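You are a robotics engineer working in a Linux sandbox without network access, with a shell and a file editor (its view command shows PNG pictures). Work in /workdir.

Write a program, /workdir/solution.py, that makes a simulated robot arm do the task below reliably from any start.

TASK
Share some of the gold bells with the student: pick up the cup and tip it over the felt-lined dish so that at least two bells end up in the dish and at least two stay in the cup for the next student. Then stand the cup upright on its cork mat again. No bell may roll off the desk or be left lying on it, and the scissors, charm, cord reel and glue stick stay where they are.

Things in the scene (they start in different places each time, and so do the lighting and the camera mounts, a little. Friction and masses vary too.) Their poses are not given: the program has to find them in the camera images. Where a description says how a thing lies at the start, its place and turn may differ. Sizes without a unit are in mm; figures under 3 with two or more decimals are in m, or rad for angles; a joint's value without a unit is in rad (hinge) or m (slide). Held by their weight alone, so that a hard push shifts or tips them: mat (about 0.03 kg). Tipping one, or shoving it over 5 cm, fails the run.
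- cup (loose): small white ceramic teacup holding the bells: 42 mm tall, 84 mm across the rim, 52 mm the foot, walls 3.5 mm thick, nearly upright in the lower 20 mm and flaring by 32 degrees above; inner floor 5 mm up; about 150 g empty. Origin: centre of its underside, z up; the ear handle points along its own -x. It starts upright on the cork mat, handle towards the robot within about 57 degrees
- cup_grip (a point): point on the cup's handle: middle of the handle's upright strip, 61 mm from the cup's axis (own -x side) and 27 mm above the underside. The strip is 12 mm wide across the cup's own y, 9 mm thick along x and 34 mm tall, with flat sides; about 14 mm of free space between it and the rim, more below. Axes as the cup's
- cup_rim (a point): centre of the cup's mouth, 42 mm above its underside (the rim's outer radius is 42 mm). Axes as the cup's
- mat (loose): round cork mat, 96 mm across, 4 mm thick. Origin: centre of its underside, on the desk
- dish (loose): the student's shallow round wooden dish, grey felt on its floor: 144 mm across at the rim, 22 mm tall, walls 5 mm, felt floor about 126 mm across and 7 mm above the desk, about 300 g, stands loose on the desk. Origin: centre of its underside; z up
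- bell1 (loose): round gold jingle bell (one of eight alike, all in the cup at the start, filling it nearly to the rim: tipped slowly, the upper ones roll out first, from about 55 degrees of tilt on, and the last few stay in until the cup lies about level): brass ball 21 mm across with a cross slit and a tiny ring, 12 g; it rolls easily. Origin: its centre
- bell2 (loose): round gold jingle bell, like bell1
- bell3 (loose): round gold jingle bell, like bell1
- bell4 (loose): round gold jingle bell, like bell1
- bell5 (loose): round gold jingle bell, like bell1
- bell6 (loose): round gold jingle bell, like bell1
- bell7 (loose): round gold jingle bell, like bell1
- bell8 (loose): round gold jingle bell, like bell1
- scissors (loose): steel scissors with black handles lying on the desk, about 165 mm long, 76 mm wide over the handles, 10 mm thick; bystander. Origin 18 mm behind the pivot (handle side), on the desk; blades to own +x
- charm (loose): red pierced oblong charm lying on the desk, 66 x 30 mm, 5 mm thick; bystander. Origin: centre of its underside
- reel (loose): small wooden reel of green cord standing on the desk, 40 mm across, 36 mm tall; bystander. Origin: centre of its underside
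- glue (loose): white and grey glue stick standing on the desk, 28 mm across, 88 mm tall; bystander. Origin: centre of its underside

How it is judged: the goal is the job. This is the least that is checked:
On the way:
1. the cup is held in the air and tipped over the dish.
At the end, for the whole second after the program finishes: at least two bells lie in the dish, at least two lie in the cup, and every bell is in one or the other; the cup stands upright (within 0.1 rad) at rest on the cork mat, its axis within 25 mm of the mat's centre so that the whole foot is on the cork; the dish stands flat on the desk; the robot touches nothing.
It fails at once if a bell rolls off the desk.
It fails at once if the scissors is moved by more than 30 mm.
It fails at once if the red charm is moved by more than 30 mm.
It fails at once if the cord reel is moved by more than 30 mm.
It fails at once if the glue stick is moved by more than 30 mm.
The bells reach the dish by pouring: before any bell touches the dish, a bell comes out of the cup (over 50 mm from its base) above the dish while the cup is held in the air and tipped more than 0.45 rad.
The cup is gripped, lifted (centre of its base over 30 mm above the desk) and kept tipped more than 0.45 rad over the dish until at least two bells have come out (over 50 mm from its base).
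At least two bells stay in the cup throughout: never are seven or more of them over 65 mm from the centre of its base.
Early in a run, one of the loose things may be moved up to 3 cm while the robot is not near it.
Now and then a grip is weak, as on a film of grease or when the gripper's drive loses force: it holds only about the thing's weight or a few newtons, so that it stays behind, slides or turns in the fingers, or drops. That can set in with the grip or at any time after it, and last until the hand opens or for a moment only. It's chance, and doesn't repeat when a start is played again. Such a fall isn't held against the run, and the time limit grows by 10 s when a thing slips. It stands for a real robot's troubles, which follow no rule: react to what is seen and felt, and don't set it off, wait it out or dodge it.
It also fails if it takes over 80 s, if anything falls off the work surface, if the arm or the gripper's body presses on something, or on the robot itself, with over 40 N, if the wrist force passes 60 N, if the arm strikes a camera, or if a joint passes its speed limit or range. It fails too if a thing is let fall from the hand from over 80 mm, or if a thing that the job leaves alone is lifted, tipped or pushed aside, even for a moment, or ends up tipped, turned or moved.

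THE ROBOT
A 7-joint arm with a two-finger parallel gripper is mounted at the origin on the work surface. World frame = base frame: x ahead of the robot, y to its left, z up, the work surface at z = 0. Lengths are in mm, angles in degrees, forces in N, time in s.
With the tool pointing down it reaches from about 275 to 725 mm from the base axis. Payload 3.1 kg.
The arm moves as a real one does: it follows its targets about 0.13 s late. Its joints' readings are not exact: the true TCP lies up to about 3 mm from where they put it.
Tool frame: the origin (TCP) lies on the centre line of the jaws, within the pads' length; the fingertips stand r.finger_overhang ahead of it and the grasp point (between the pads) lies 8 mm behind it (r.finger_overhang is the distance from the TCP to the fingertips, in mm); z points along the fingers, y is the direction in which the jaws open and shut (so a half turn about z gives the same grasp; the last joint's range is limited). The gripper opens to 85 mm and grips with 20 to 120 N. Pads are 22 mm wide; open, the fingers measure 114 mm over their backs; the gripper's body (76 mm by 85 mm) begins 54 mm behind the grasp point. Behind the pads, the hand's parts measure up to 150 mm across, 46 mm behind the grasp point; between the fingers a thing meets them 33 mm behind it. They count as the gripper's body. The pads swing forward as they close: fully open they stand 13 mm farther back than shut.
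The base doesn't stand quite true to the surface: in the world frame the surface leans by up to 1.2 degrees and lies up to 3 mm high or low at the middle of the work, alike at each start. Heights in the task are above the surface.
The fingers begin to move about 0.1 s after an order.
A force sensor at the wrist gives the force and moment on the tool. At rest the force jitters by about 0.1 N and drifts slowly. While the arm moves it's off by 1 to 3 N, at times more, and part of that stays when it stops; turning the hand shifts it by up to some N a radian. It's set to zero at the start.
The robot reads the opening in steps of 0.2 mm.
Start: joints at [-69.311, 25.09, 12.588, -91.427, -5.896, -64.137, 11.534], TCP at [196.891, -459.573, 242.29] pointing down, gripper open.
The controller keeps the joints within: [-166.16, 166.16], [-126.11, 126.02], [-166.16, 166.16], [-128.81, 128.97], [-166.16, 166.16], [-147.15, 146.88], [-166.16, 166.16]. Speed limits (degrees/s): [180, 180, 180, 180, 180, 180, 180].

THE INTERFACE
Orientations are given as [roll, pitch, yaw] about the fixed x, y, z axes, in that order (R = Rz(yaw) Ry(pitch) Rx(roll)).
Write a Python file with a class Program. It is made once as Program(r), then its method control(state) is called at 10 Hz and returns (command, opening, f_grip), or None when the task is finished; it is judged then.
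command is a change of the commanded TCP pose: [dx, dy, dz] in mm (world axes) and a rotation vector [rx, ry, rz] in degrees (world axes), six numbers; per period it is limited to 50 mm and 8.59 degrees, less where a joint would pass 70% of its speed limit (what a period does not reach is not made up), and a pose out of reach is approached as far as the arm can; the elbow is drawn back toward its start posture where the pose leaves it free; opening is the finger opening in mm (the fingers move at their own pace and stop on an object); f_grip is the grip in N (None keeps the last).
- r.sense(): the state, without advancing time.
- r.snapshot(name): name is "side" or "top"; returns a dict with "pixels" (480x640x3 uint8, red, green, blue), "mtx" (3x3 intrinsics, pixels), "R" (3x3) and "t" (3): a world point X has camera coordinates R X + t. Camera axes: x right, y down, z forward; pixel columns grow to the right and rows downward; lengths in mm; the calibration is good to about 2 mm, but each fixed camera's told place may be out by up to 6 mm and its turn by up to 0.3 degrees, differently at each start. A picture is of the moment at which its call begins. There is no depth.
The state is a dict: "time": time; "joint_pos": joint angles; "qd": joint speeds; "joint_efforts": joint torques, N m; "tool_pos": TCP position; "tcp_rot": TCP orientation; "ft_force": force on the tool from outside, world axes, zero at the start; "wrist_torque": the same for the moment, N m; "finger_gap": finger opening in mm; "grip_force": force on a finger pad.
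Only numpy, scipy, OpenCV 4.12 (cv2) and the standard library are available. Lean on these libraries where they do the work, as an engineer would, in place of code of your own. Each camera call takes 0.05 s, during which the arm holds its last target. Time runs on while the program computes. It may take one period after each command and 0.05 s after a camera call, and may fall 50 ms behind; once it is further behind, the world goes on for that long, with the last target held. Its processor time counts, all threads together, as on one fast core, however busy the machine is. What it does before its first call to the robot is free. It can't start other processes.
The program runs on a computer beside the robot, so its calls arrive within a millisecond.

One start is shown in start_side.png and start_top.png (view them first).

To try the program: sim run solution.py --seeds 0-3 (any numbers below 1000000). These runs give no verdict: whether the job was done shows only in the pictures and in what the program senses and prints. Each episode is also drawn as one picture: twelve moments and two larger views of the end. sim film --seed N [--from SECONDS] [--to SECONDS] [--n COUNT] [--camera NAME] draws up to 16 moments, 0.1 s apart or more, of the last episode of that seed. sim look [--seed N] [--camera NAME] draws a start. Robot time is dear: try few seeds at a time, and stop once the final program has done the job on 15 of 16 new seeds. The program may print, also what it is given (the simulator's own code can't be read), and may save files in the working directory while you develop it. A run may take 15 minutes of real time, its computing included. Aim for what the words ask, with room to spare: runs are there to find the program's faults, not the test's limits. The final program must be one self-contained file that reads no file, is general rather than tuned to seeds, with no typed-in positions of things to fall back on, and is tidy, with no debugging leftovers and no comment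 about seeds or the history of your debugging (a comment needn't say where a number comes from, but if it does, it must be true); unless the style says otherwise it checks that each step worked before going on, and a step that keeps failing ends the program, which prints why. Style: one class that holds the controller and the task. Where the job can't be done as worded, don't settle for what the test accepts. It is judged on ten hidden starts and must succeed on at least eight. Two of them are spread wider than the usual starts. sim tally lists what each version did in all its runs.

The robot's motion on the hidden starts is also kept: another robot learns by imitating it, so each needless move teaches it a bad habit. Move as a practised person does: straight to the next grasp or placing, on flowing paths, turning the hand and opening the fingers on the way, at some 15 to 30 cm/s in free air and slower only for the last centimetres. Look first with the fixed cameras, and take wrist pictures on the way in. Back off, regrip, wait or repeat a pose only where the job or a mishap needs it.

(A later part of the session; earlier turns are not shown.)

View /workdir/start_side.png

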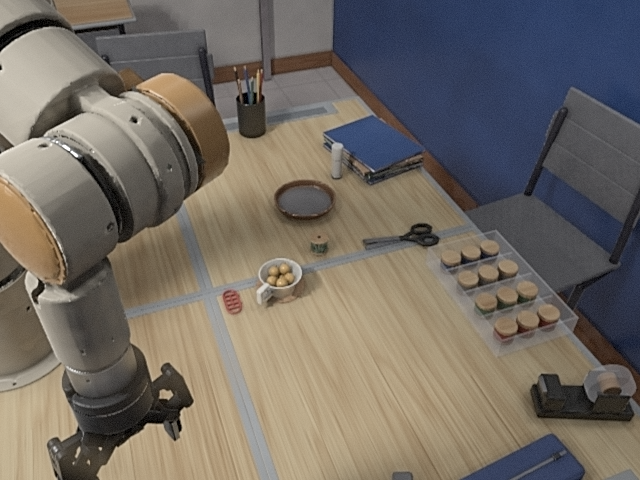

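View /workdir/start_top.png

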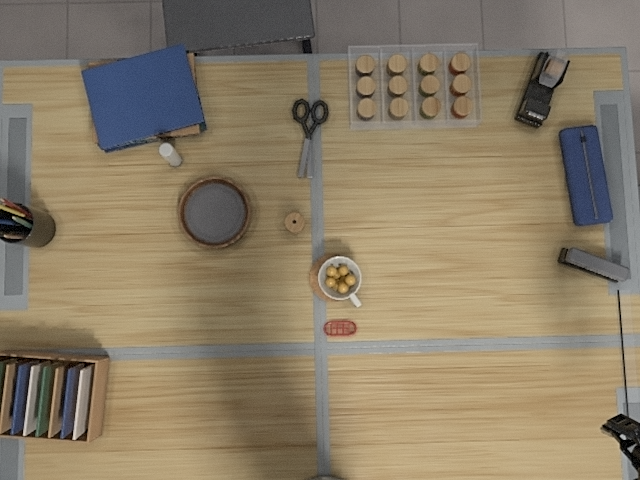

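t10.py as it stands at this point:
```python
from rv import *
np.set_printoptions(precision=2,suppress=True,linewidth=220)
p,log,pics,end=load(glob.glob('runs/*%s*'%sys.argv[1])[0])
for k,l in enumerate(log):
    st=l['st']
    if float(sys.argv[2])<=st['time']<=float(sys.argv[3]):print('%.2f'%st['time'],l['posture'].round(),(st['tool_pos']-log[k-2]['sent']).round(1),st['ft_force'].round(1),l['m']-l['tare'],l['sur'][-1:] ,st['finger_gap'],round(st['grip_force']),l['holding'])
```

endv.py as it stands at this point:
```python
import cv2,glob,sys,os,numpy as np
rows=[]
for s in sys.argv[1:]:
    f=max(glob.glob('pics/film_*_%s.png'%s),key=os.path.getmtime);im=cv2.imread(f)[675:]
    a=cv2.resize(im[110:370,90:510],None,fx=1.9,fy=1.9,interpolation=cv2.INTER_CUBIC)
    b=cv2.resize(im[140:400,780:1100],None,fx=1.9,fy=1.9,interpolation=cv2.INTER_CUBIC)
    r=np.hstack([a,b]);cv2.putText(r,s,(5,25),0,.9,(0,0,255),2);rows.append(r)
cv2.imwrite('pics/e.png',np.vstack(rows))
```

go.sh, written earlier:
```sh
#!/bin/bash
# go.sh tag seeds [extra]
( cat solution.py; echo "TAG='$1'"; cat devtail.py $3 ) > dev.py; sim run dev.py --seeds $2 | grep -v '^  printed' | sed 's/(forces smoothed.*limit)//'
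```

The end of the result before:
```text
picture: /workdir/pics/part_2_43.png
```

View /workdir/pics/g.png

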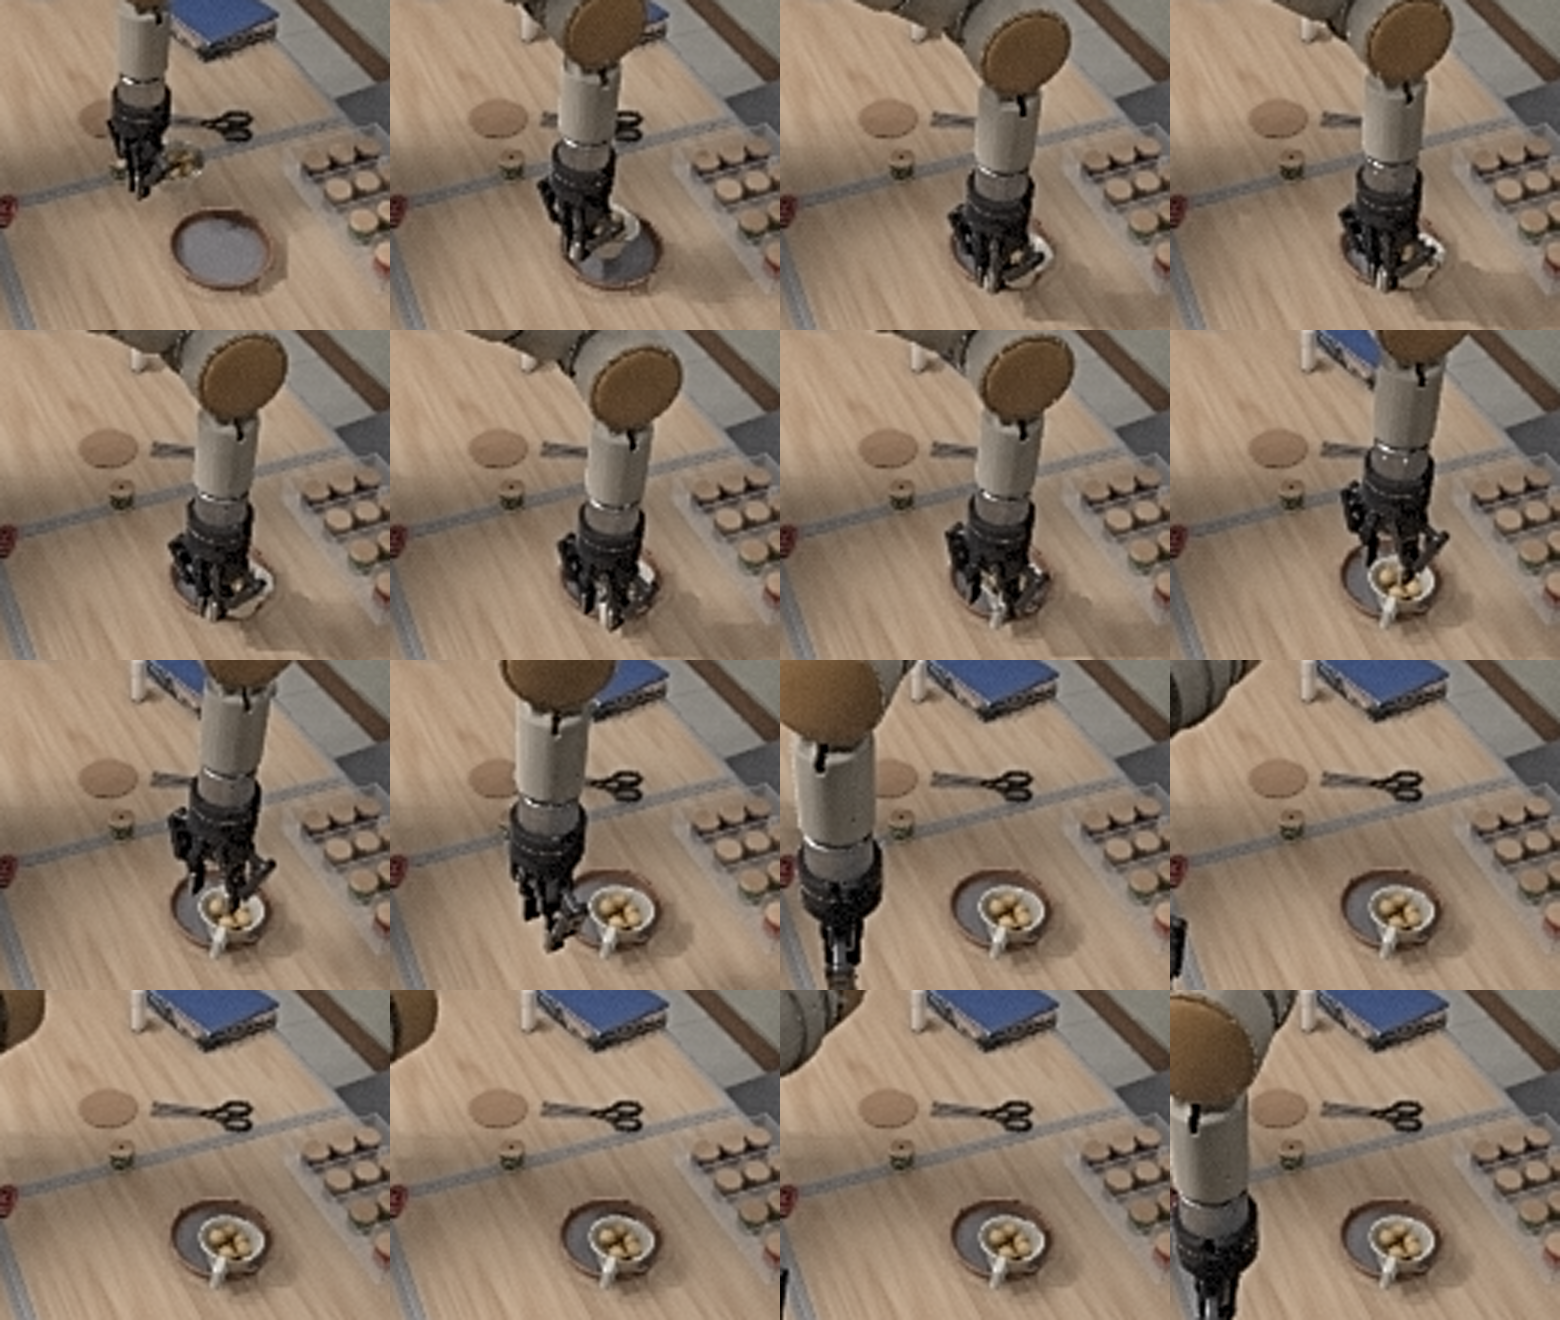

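```bash
cd /workdir && ./go.sh n43 43; python3 t10.py n43 5.5 8.2 | cut -c1-170
```

```text
seed 43: ran (17.75 s)
  peaks : {'wrist_N': 3.59, 'joint_speed': 0.36}
      0.0 mat [  5. -15.] 0.29
    cup [580.  143.4   4.   -8.1] mat [  5. -15.] dish [ 631. -222.] reel [562.   2.] glue [715. 336.]
      2.7 cup True [0. 0. 0. 0.]
      4.3 dish top [ 1. 27.] 0.65
      5.2 droop None [-3.2  2.5 -2.6 -1.1]
      6.2 dish top [0. 0.] 0.65
      10.4 mat [0. 3.] 0.36
      13.8 dish top [0. 0.] 0.55
      16.3 cup True [0. 0. 0. 0.]
    Done: about 5 bells are in the dish and the cup is back on its mat.
    dish [ 632. -195.] runs/n43_46364.pkl
seed 43 drawn, picture: /workdir/pics/film_140_43.png
1 run
5.50 [587.  87.  42.  -3.   0.] [1.5 3.6 0.2] [-1.4  2.1 -2.3] [ 0.03 -0.15] [array([-0.02, -0.01])] 10.759 78 True
5.60 [590.  65.  47.  -1.   0.] [ 1.3  2.2 -0.4] [-2.7 -0.3 -3.3] [ 0.01 -0.11] [array([-0.03,  0.02])] 10.759 78 True
5.70 [593.  42.  48.   1.   0.] [ 1.7  3.2 -0.8] [-3.2 -0.1 -2.1] [ 0.04 -0.09] [array([0.02, 0.04])] 10.759 78 True
5.80 [596.  20.  48.   3.   0.] [ 2.   3.8 -0. ] [-1.6  0.6 -1.7] [-0.04 -0.13] [array([-0.04, -0.  ])] 10.759 78 True
5.90 [599.  -3.  48.   6.   0.] [1.3 4.2 0.9] [-2.  -0.1 -2.9] [-0.01 -0.14] [array([-0.01, -0.01])] 10.759 78 True
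6.00 [602. -25.  48.   8.   0.] [-0.2  4.   0.7] [-1.6  1.2 -2.9] [-0.05 -0.11] [array([-0.05,  0.01])] 10.759 78 True
6.10 [605. -48.  47.  10.   0.] [-2.5  3.8  0.9] [-2.6  0.8 -3.8] [-0.05 -0.17] [array([-0.05, -0.04])] 10.759 78 True
6.20 [608. -70.  42.  12.   0.] [-1.   3.6  3.1] [-1.1 -0.1 -2.6] [-0.03 -0.12] [array([-0.03,  0.01])] 10.759 78 True
6.35 [611. -93.  37.  14.   0.] [-0.5 -3.4  3.3] [-3.1 -1.  -2. ] [-0.09 -0.19] [array([-0.09, -0.07])] 10.759 78 True
6.45 [ 614. -115.   36.   16.    0.] [-0.2  4.6  4.5] [-2.2 -0.1 -1.8] [ 0.1  -0.08] [array([0.1 , 0.04])] 10.759 78 True
6.55 [ 617. -138.   36.   18.    0.] [-1.1  4.1  4.8] [-2.4  0.9 -3. ] [-0.06 -0.1 ] [array([-0.06,  0.02])] 10.759 78 True
6.65 [ 620. -160.   36.   20.    0.] [-1.8  3.9  3.3] [-2.6 -0.3 -1.9] [-0.04 -0.09] [array([-0.04,  0.03])] 10.759 78 True
6.75 [ 623. -183.   36.   22.    0.] [-1.6  3.9  3.1] [-2.5  0.6 -1.4] [-0.06 -0.09] [array([-0.06,  0.03])] 10.759 78 True
6.85 [ 625. -203.   36.   24.    0.] [-1.5  3.8  3.2] [-3.2 -0.4 -2.6] [-0.05 -0.06] [array([-0.05,  0.07])] 10.759 78 True
6.95 [ 627. -220.   36.   26.    0.] [-1.7  3.9  3.1] [-3.   0.6 -1.4] [-0.12 -0.08] [array([-0.1 ,  0.05])] 10.759 78 True
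7.05 [ 629. -232.   36.   27.    0.] [-1.9  3.4  2.9] [-2.1 -0.2 -2.4] [-0.1  -0.11] [array([-0.06,  0.03])] 10.759 78 True
7.15 [ 630. -239.   36.   28.    0.] [-2.1  2.5  2.7] [-2.2 -1.3 -2. ] [-0.09 -0.09] [array([-0.04,  0.05])] 10.759 78 True
7.25 [ 630. -241.   36.   28.    1.] [-2.2  1.3  2.6] [-3.  -1.1 -2.5] [-0.14 -0.07] [array([-0.09,  0.07])] 10.759 78 True
7.35 [ 630. -242.   36.   28.    2.] [-2.  -0.1  2.4] [-2.2 -1.7 -2.3] [-0.11 -0.11] [array([-0.07,  0.02])] 10.759 78 True
7.45 [ 630. -242.   36.   28.    4.] [-0.4  0.6  1.5] [-0.3  0.3 -2.4] [-0.03  0.09] [array([-0.02,  0.22])] 10.759 78 True
7.55 [ 630. -242.   36.   28.    8.] [-2.4 -3.5  1. ] [-3.4 -1.2 -2. ] [-0.07 -0.14] [array([-0.11, -0.03])] 10.759 78 True
7.65 [ 630. -242.   36.   28.   12.] [-1.3 -3.8 -1.3] [-2.  -0.6 -1.7] [-0.04  0.01] [array([-0.12,  0.09])] 10.759 78 True
7.75 [ 630. -242.   36.   28.   17.] [-2.6 -1.9 -3.9] [-2.3 -0.5 -2.6] [ 0.12 -0.01] [array([-0.02,  0.03])] 10.759 78 True
7.85 [ 630. -242.   35.   28.   21.] [-2.1 -1.8 -3.6] [-2.9 -2.  -2.6] [0.17 0.11] [array([-0.04,  0.11])] 10.759 78 True
7.95 [ 630. -242.   33.   28.   26.] [-0.5 -1.8 -0.1] [-1.9 -1.3 -2.4] [0.29 0.1 ] [array([-0.01,  0.05])] 10.759 78 True
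8.05 [ 630. -242.   32.   28.   30.] [ 1.2 -1.4  2. ] [-2.3 -0.7 -2. ] [0.34 0.18] [array([-0.03,  0.08])] 10.759 78 True
8.15 [ 630. -242.   30.   28.   34.] [ 1.3 -0.4  1.6] [-2.8 -0.3 -2.5] [0.44 0.25] [array([-0.01,  0.1 ])] 10.759 78 True
```

```bash
cd /workdir && sim run solution.py --seeds 44-47 | sed 's/(forces smoothed.*limit)//' | grep -v 'drawn\|printed'; python3 endv.py 44 45 46 47
```

View /workdir/pics/e.png

```text
seed 44: ran (17.75 s)
  peaks : {'wrist_N': 4.23, 'joint_speed': 0.3}
    Done: about 4 bells are in the dish and the cup is back on its mat.
seed 45: ran (18.3 s)
  peaks : {'wrist_N': 5.25, 'joint_speed': 0.3}
    Done: about 4 bells are in the dish and the cup is back on its mat.
seed 46: ran (17.95 s)
  peaks : {'wrist_N': 6.18, 'joint_speed': 0.42}
    Done: about 6 bells are in the dish and the cup is back on its mat.
seed 47: ran (19.3 s)
  peaks : {'wrist_N': 4.06, 'joint_speed': 0.33}
    Done: about 5 bells are in the dish and the cup is back on its mat.
4 run
```

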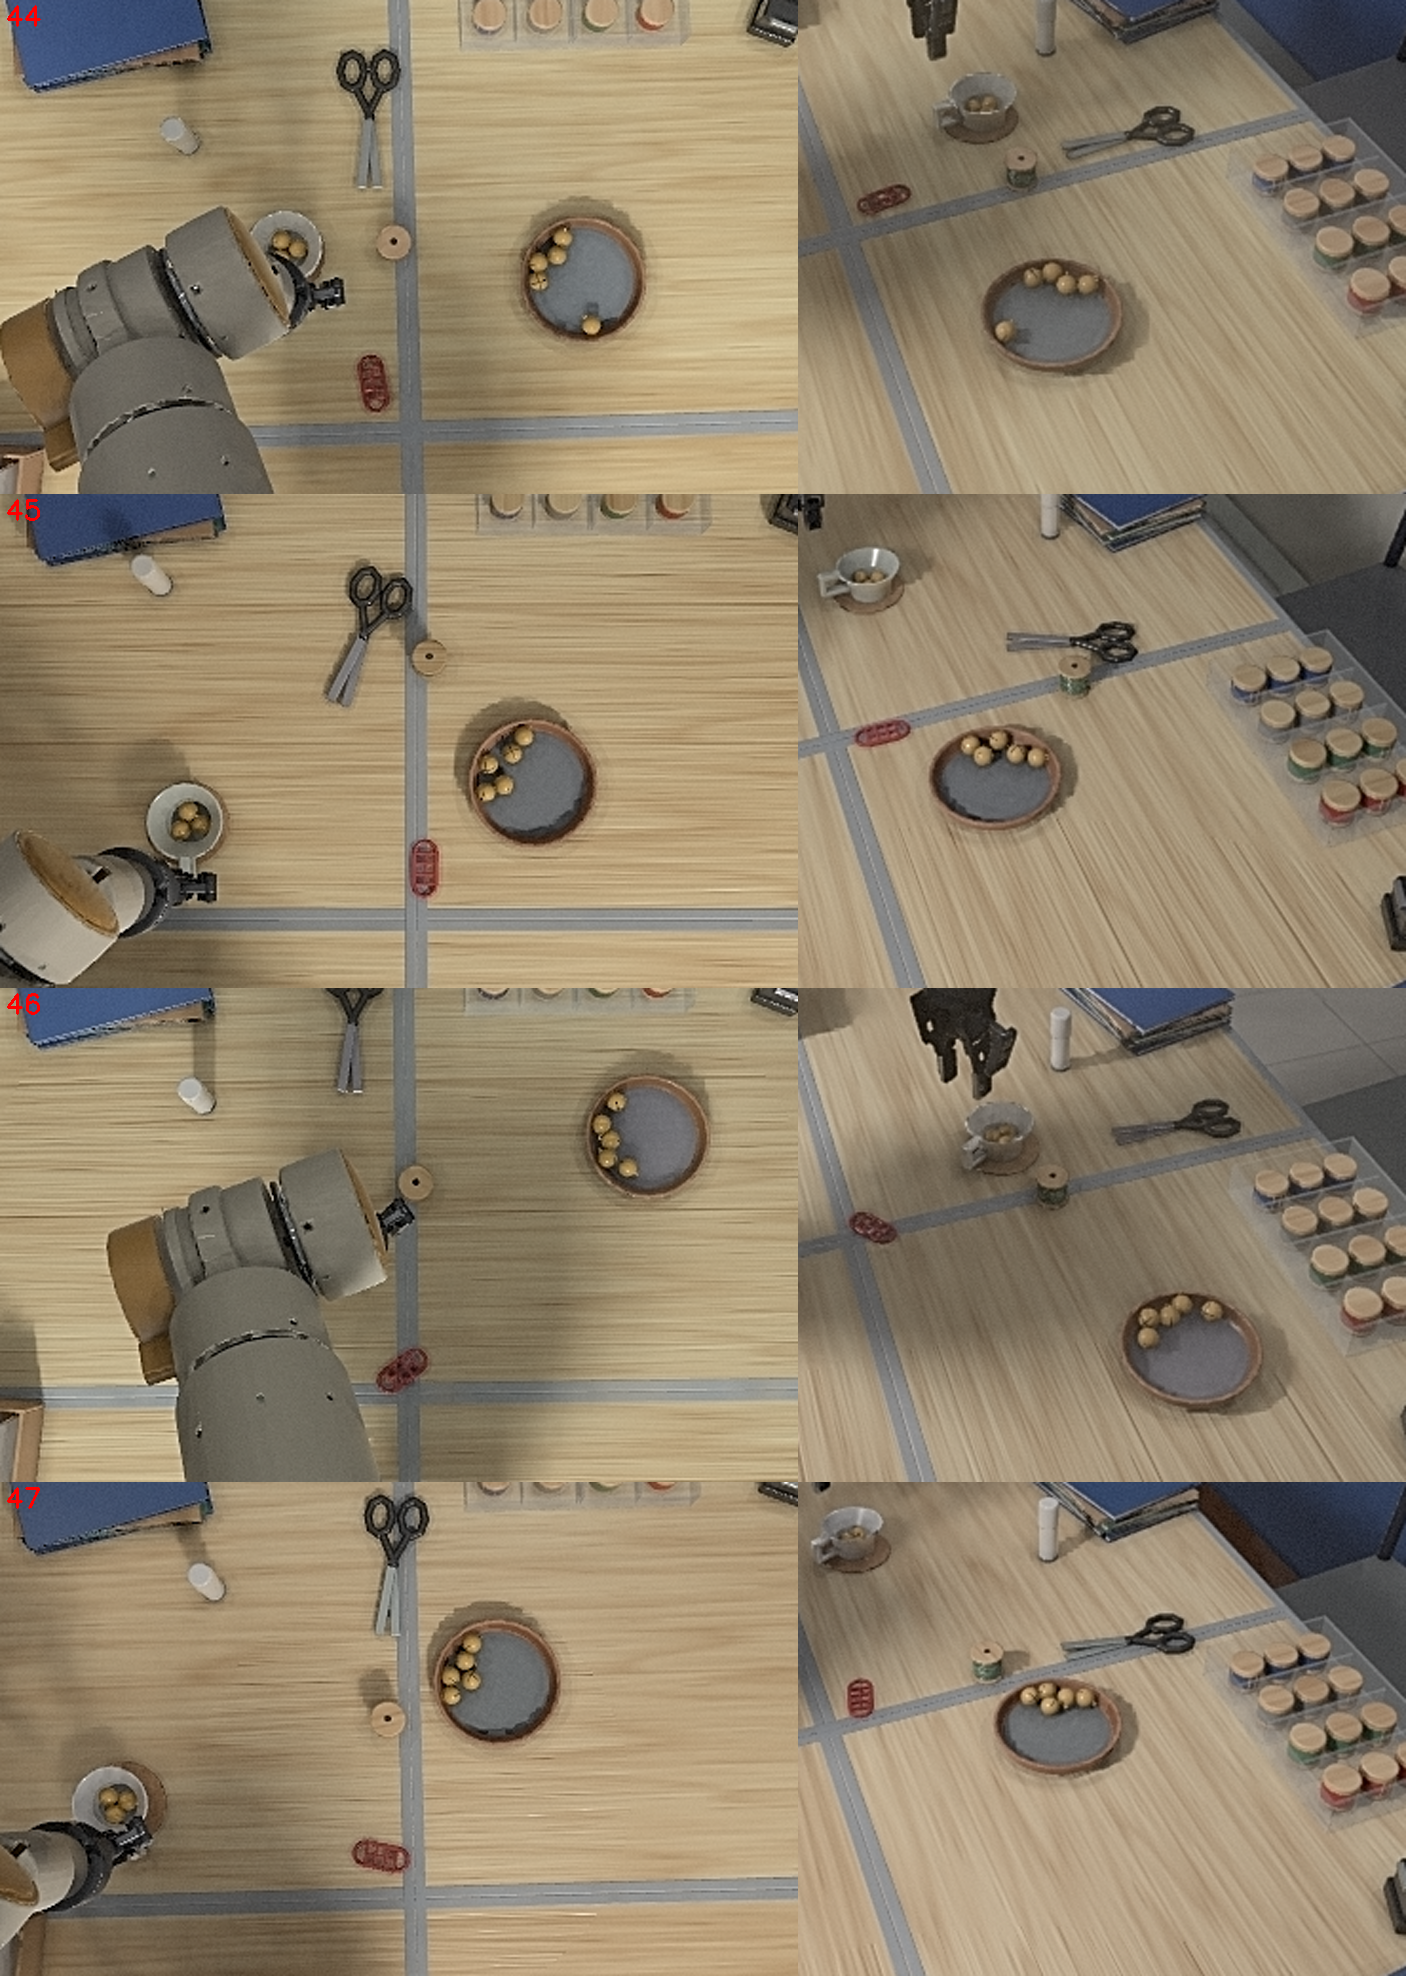

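```bash
cd /workdir && sim run solution.py --seeds 48-51 | sed 's/(forces smoothed.*limit)//' | grep -v 'drawn\|printed'; python3 endv.py 48 49 50 51
```

View /workdir/pics/e.png

```text
seed 48: ran (19.4 s)
  peaks : {'wrist_N': 5.72, 'joint_speed': 0.34}
    Done: about 5 bells are in the dish and the cup is back on its mat.
seed 49: ran (18.05 s)
  peaks : {'wrist_N': 5.92, 'joint_speed': 0.39}
    Done: about 6 bells are in the dish and the cup is back on its mat.
seed 50: ran (18.65 s)
  peaks : {'wrist_N': 5.6, 'joint_speed': 0.36}
    Stopped at 17.3 s: about 7 bells are in the dish, which leaves too few in the cup
seed 51: ran (17.85 s)
  peaks : {'wrist_N': 3.27, 'joint_speed': 0.36}
    Done: about 6 bells are in the dish and the cup is back on its mat.
4 run
```

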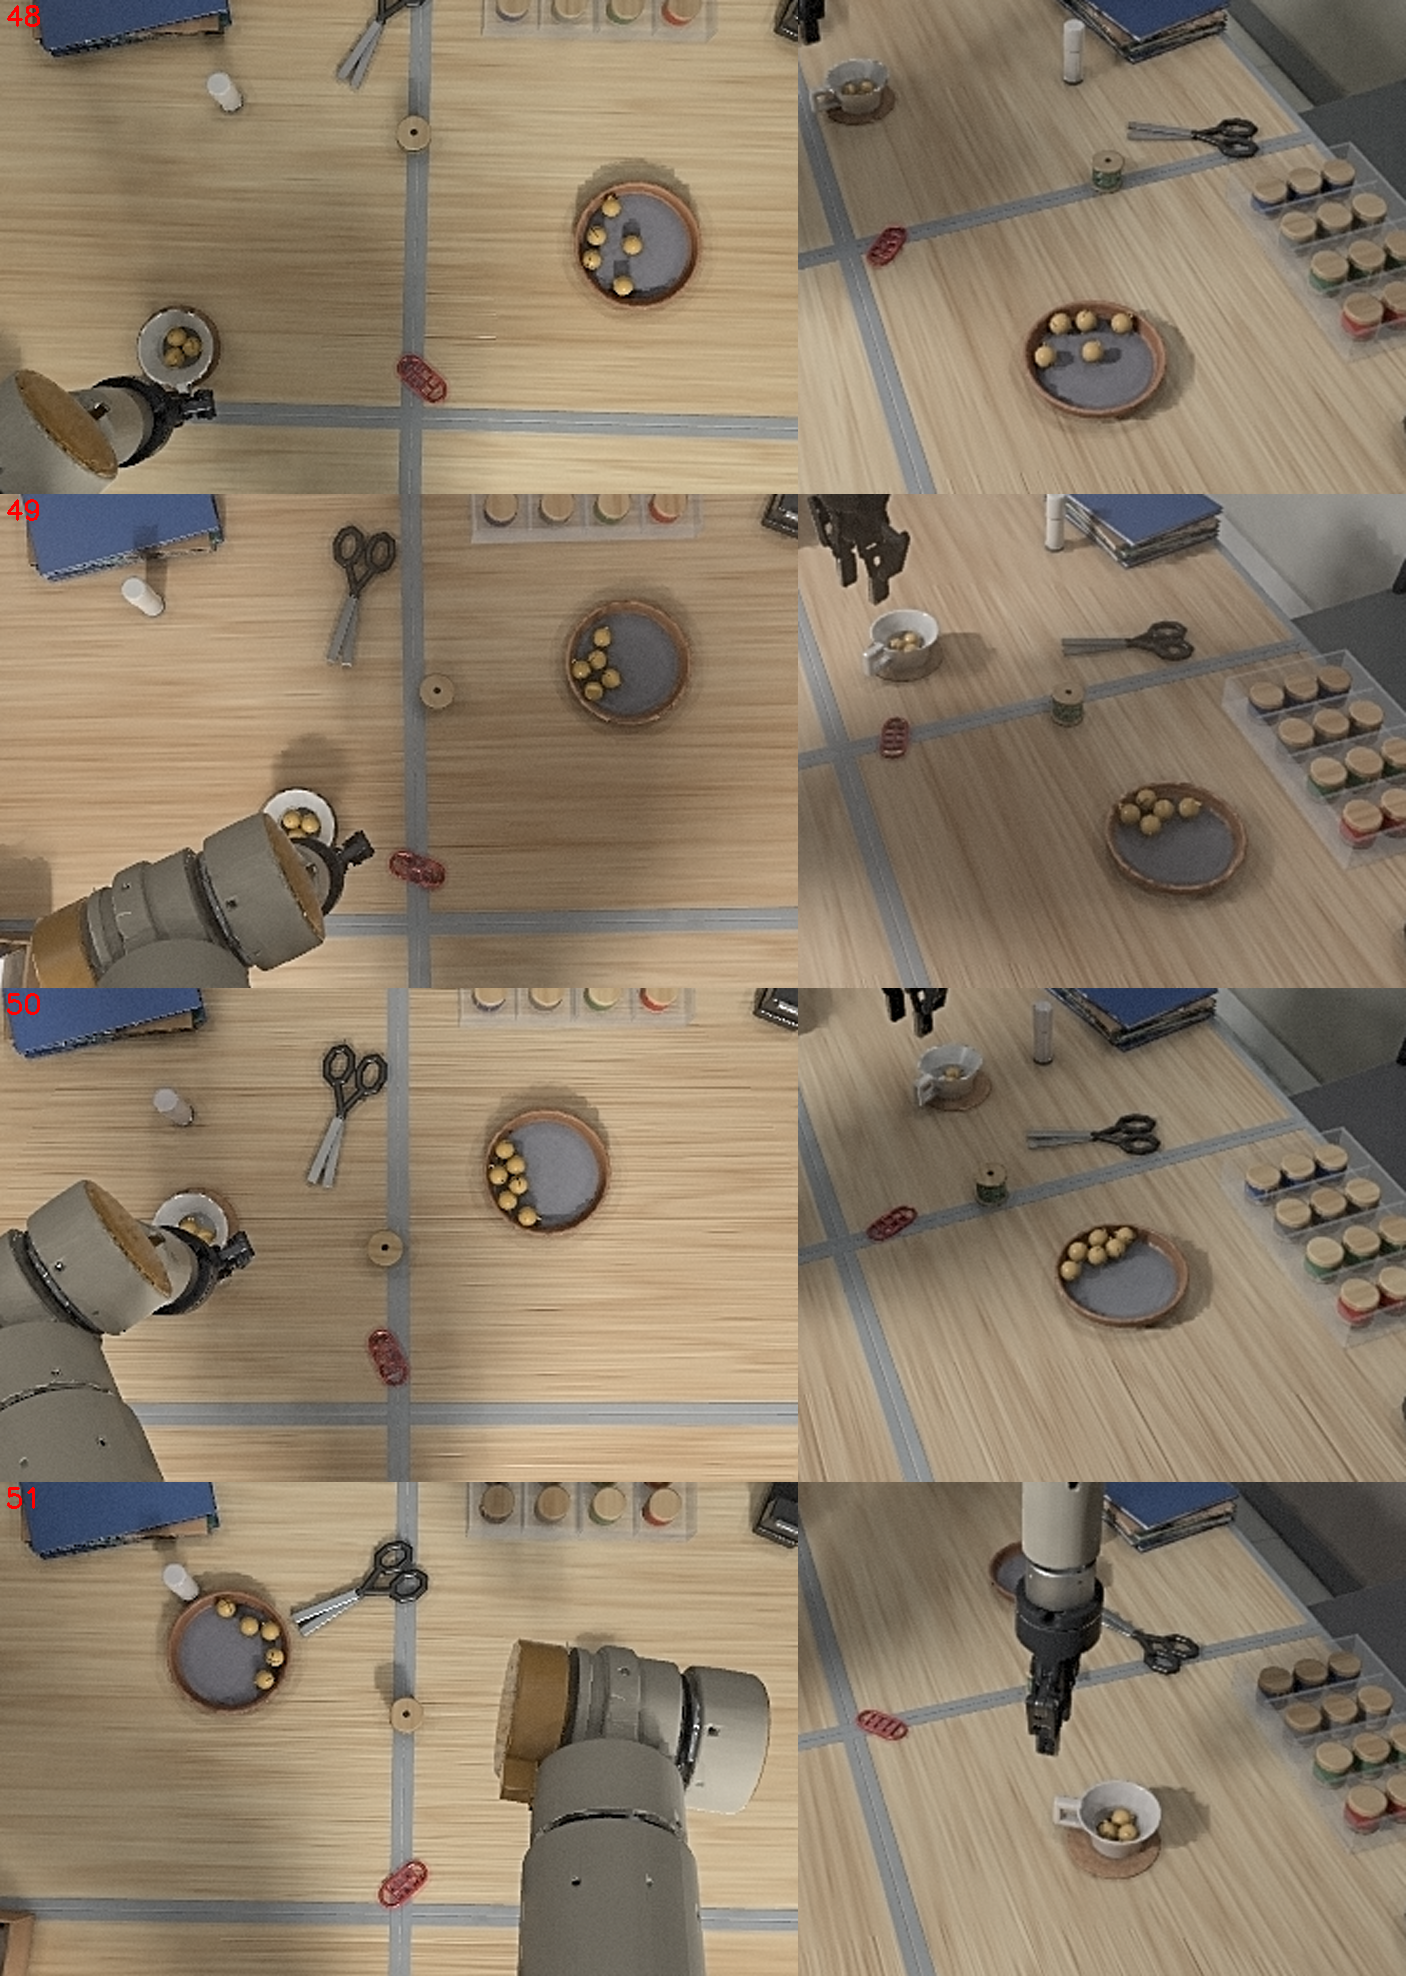

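```bash
cd /workdir && sim film --seed 50 --from 8.7 --to 11.7 --n 16 --camera top; python3 -c "
import cv2,glob,os,numpy as np
f=max(glob.glob('pics/part_*_50.png'),key=os.path.getmtime);im=cv2.imread(f)
T=[cv2.resize(im[r*225+50:r*225+130,c*300+150:c*300+240],None,fx=4,fy=4,interpolation=cv2.INTER_CUBIC) for r in range(4) for c in range(4)]
e=cv2.imread(max(glob.glob('pics/film_*_50.png'),key=os.path.getmtime))[675:]
E=[cv2.resize(e[y:y+53,x:x+60],(360,320),interpolation=cv2.INTER_CUBIC) for x,y in((160,205),(830,160))];E+=[E[0]*0]*2
cv2.imwrite('pics/g.png',np.vstack([np.hstack(T[i:i+4]) for i in range(0,16,4)]+[np.hstack(E)]))"
```

View /workdir/pics/g.png

```text
picture: /workdir/pics/part_3_50.png
```

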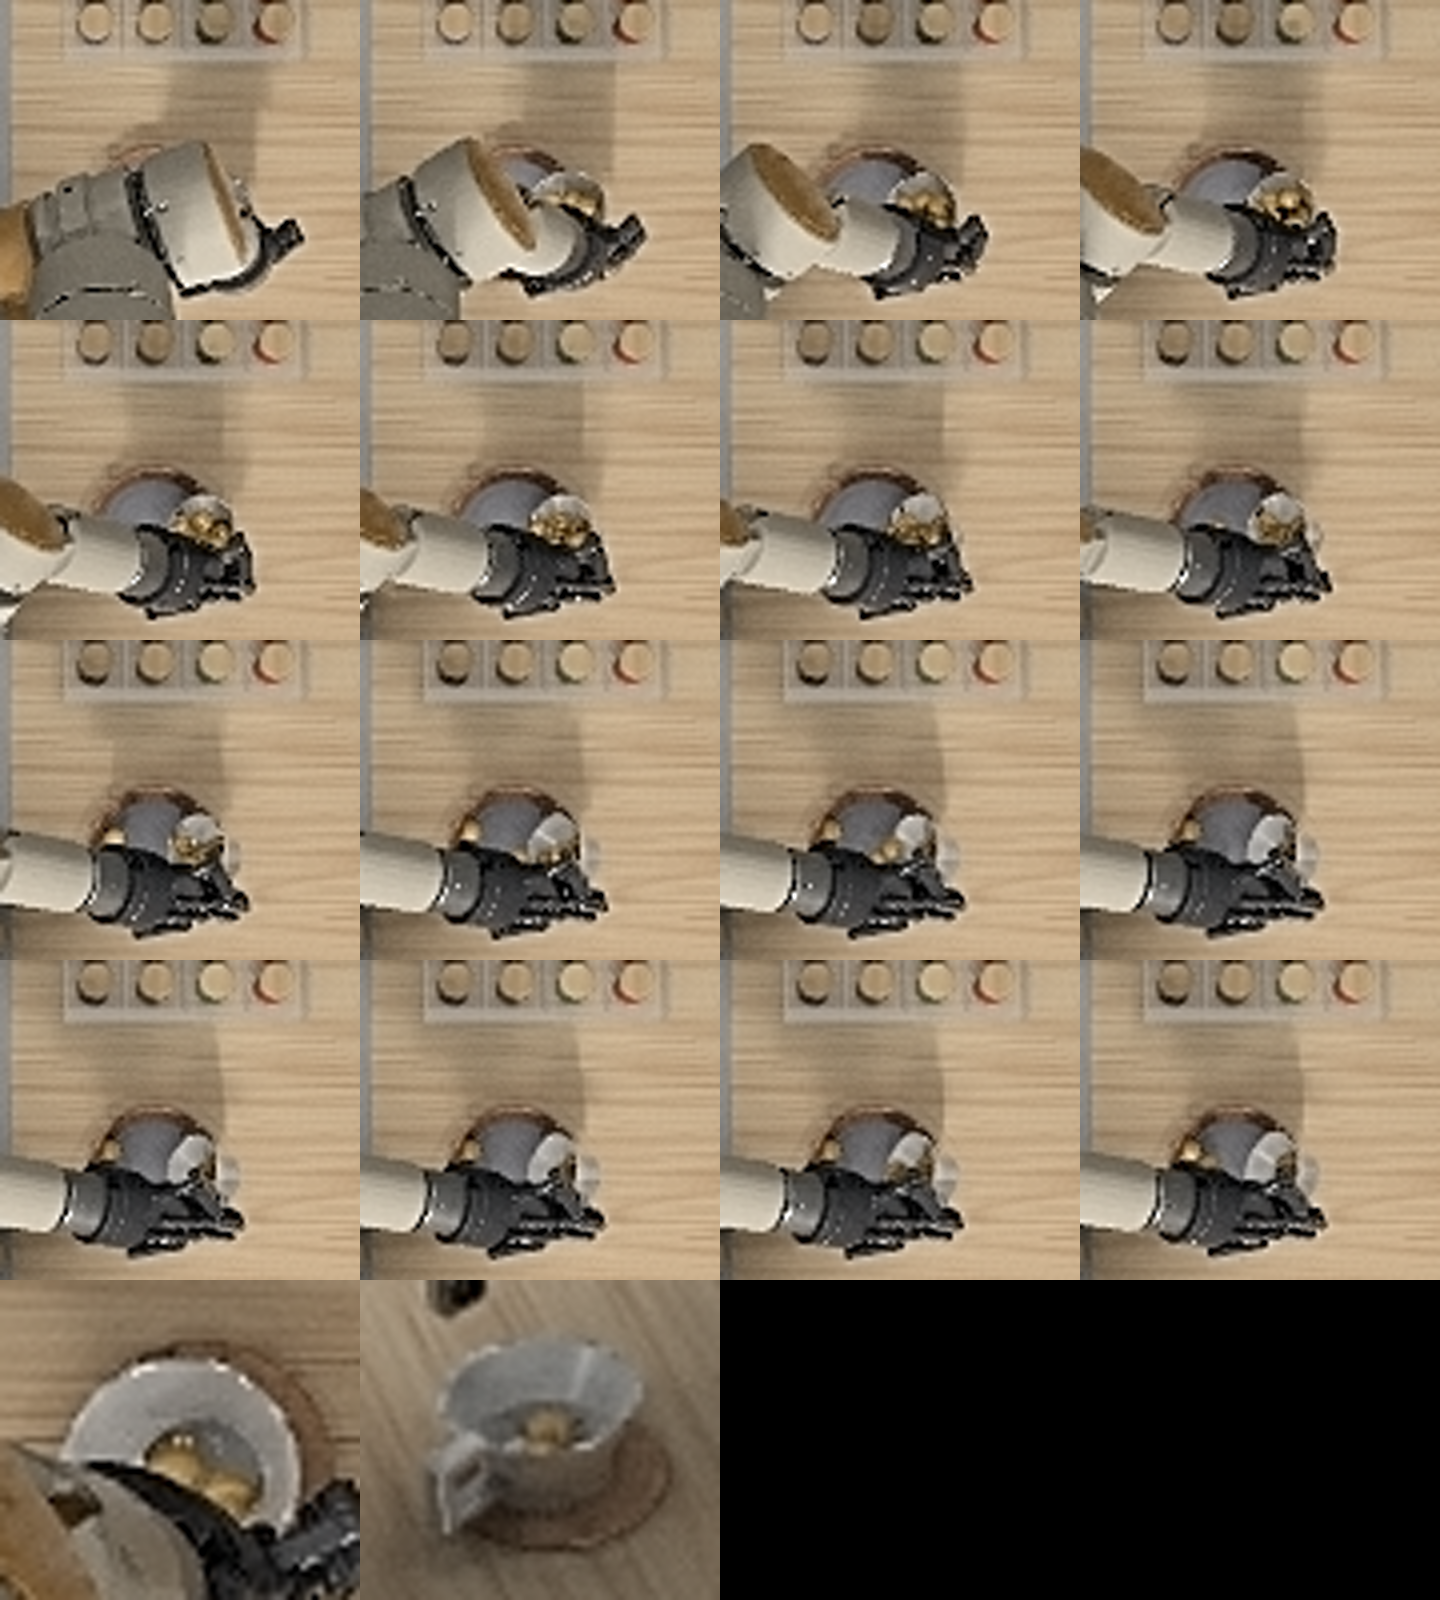

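```bash
cd /workdir && sim run solution.py --seeds 52-55 | sed 's/(forces smoothed.*limit)//' | grep -v 'drawn\|printed'; python3 endv.py 52 53 54 55
```

View /workdir/pics/e.png

```text
seed 52: ran (18.8 s)
  peaks : {'wrist_N': 6.23, 'joint_speed': 0.37}
    5.8 s: the cup slipped in the grip
    Done: about 5 bells are in the dish and the cup is back on its mat.
seed 53: ran (16.35 s)
  peaks : {'wrist_N': 5.18, 'joint_speed': 0.35}
    Done: about 6 bells are in the dish and the cup is back on its mat.
seed 54: ran (17.55 s)
  peaks : {'wrist_N': 3.25, 'joint_speed': 0.35}
    Done: about 4 bells are in the dish and the cup is back on its mat.
seed 55: ran (17.35 s)
  peaks : {'wrist_N': 7.86, 'joint_speed': 0.34}
    Done: about 5 bells are in the dish and the cup is back on its mat.
4 run
```

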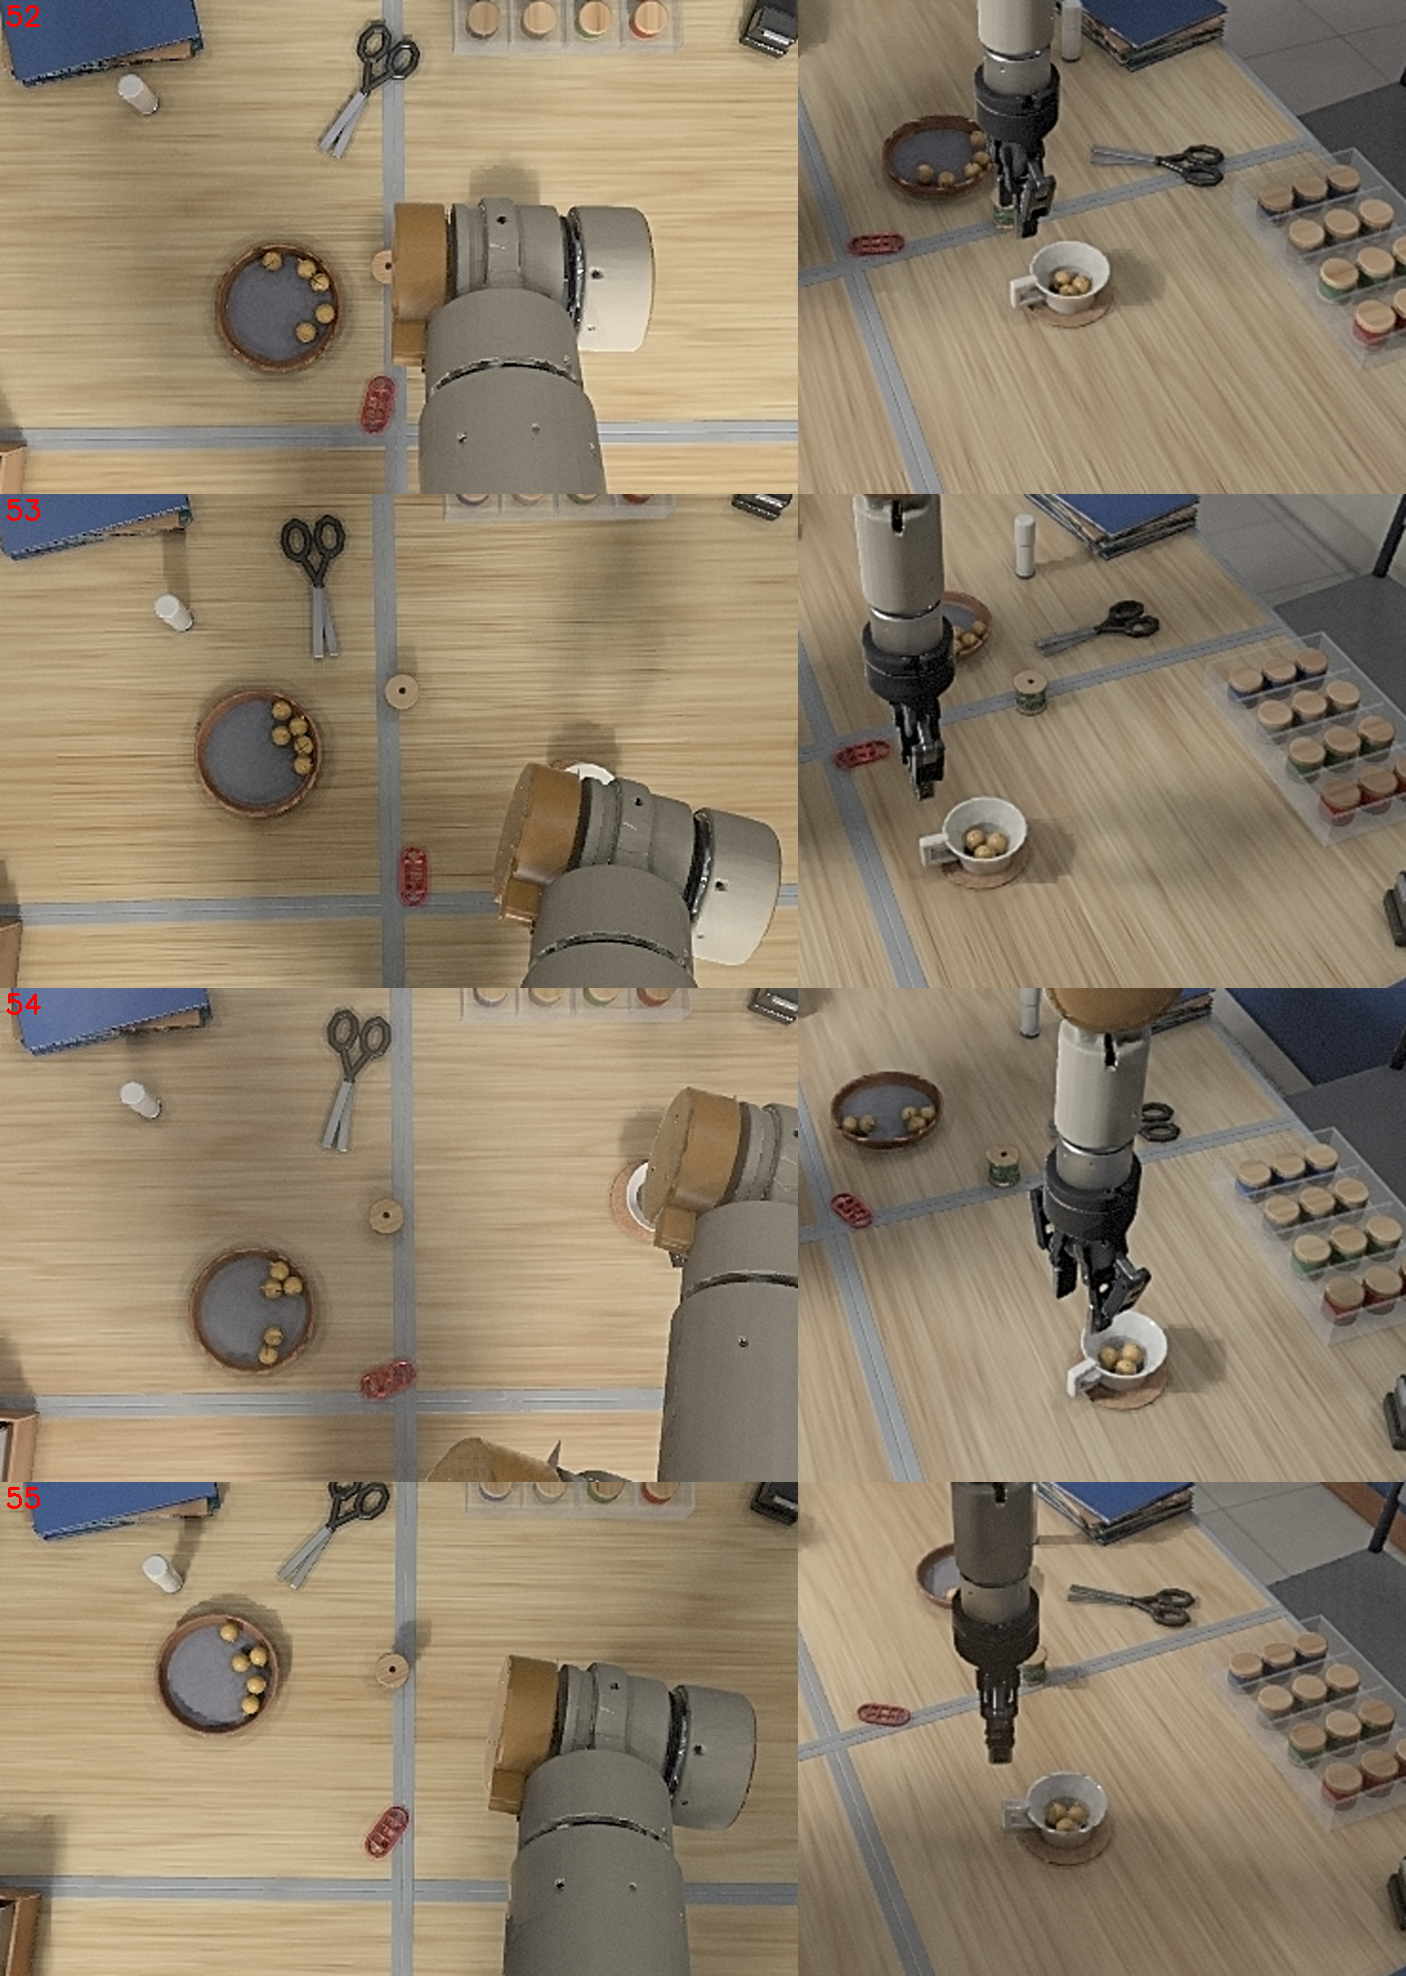

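```bash
cd /workdir && sim tally | tail -45 | cut -c1-200; python3 -m pyflakes solution.py; grep -n -i 'seed\|open(\|debug' solution.py; wc -l solution.py
```

```text
versions 1-26: 125 runs
version 27, dev.py: 1 runs, on seeds 138; peak wrist force 61 N, highest fall 24 mm, largest shift of a thing to be left alone 0 mm
version 28, dev.py: 1 runs, on seeds 128; peak wrist force 6 N, highest fall 24 mm, largest shift of a thing to be left alone 0 mm
version 29, dev.py: 1 runs, on seeds 124; peak wrist force 5 N, highest fall 26 mm, largest shift of a thing to be left alone 0 mm
version 30, dev.py: 1 runs, on seeds 107; peak wrist force 4 N, highest fall 22 mm, largest shift of a thing to be left alone 0 mm
version 31, dev.py: 1 runs, on seeds 118; peak wrist force 4 N, highest fall 24 mm, largest shift of a thing to be left alone 0 mm
version 32, dev.py: 1 runs, on seeds 138; peak wrist force 24 N, highest fall 24 mm, largest shift of a thing to be left alone 0 mm
version 33, dev.py: 1 runs, on seeds 138; peak wrist force 35 N, highest fall 24 mm, largest shift of a thing to be left alone 0 mm
version 34, dev.py: 1 runs, on seeds 118; peak wrist force 30 N, highest fall 24 mm, largest shift of a thing to be left alone 0 mm
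version 35, dev.py: 1 runs, on seeds 124; peak wrist force 18 N, highest fall 26 mm, largest shift of a thing to be left alone 0 mm
version 36, dev.py: 1 runs, on seeds 107; peak wrist force 4 N, highest fall 23 mm, largest shift of a thing to be left alone 0 mm
version 37, solution.py as it stands: 16 runs, on seeds 40-55; peak wrist force 11 N, highest fall 28 mm, largest shift of a thing to be left alone 0 mm
version 38, dev.py: 1 runs, on seeds 43; peak wrist force 4 N, highest fall 25 mm, largest shift of a thing to be left alone 0 mm
841 solution.py
```

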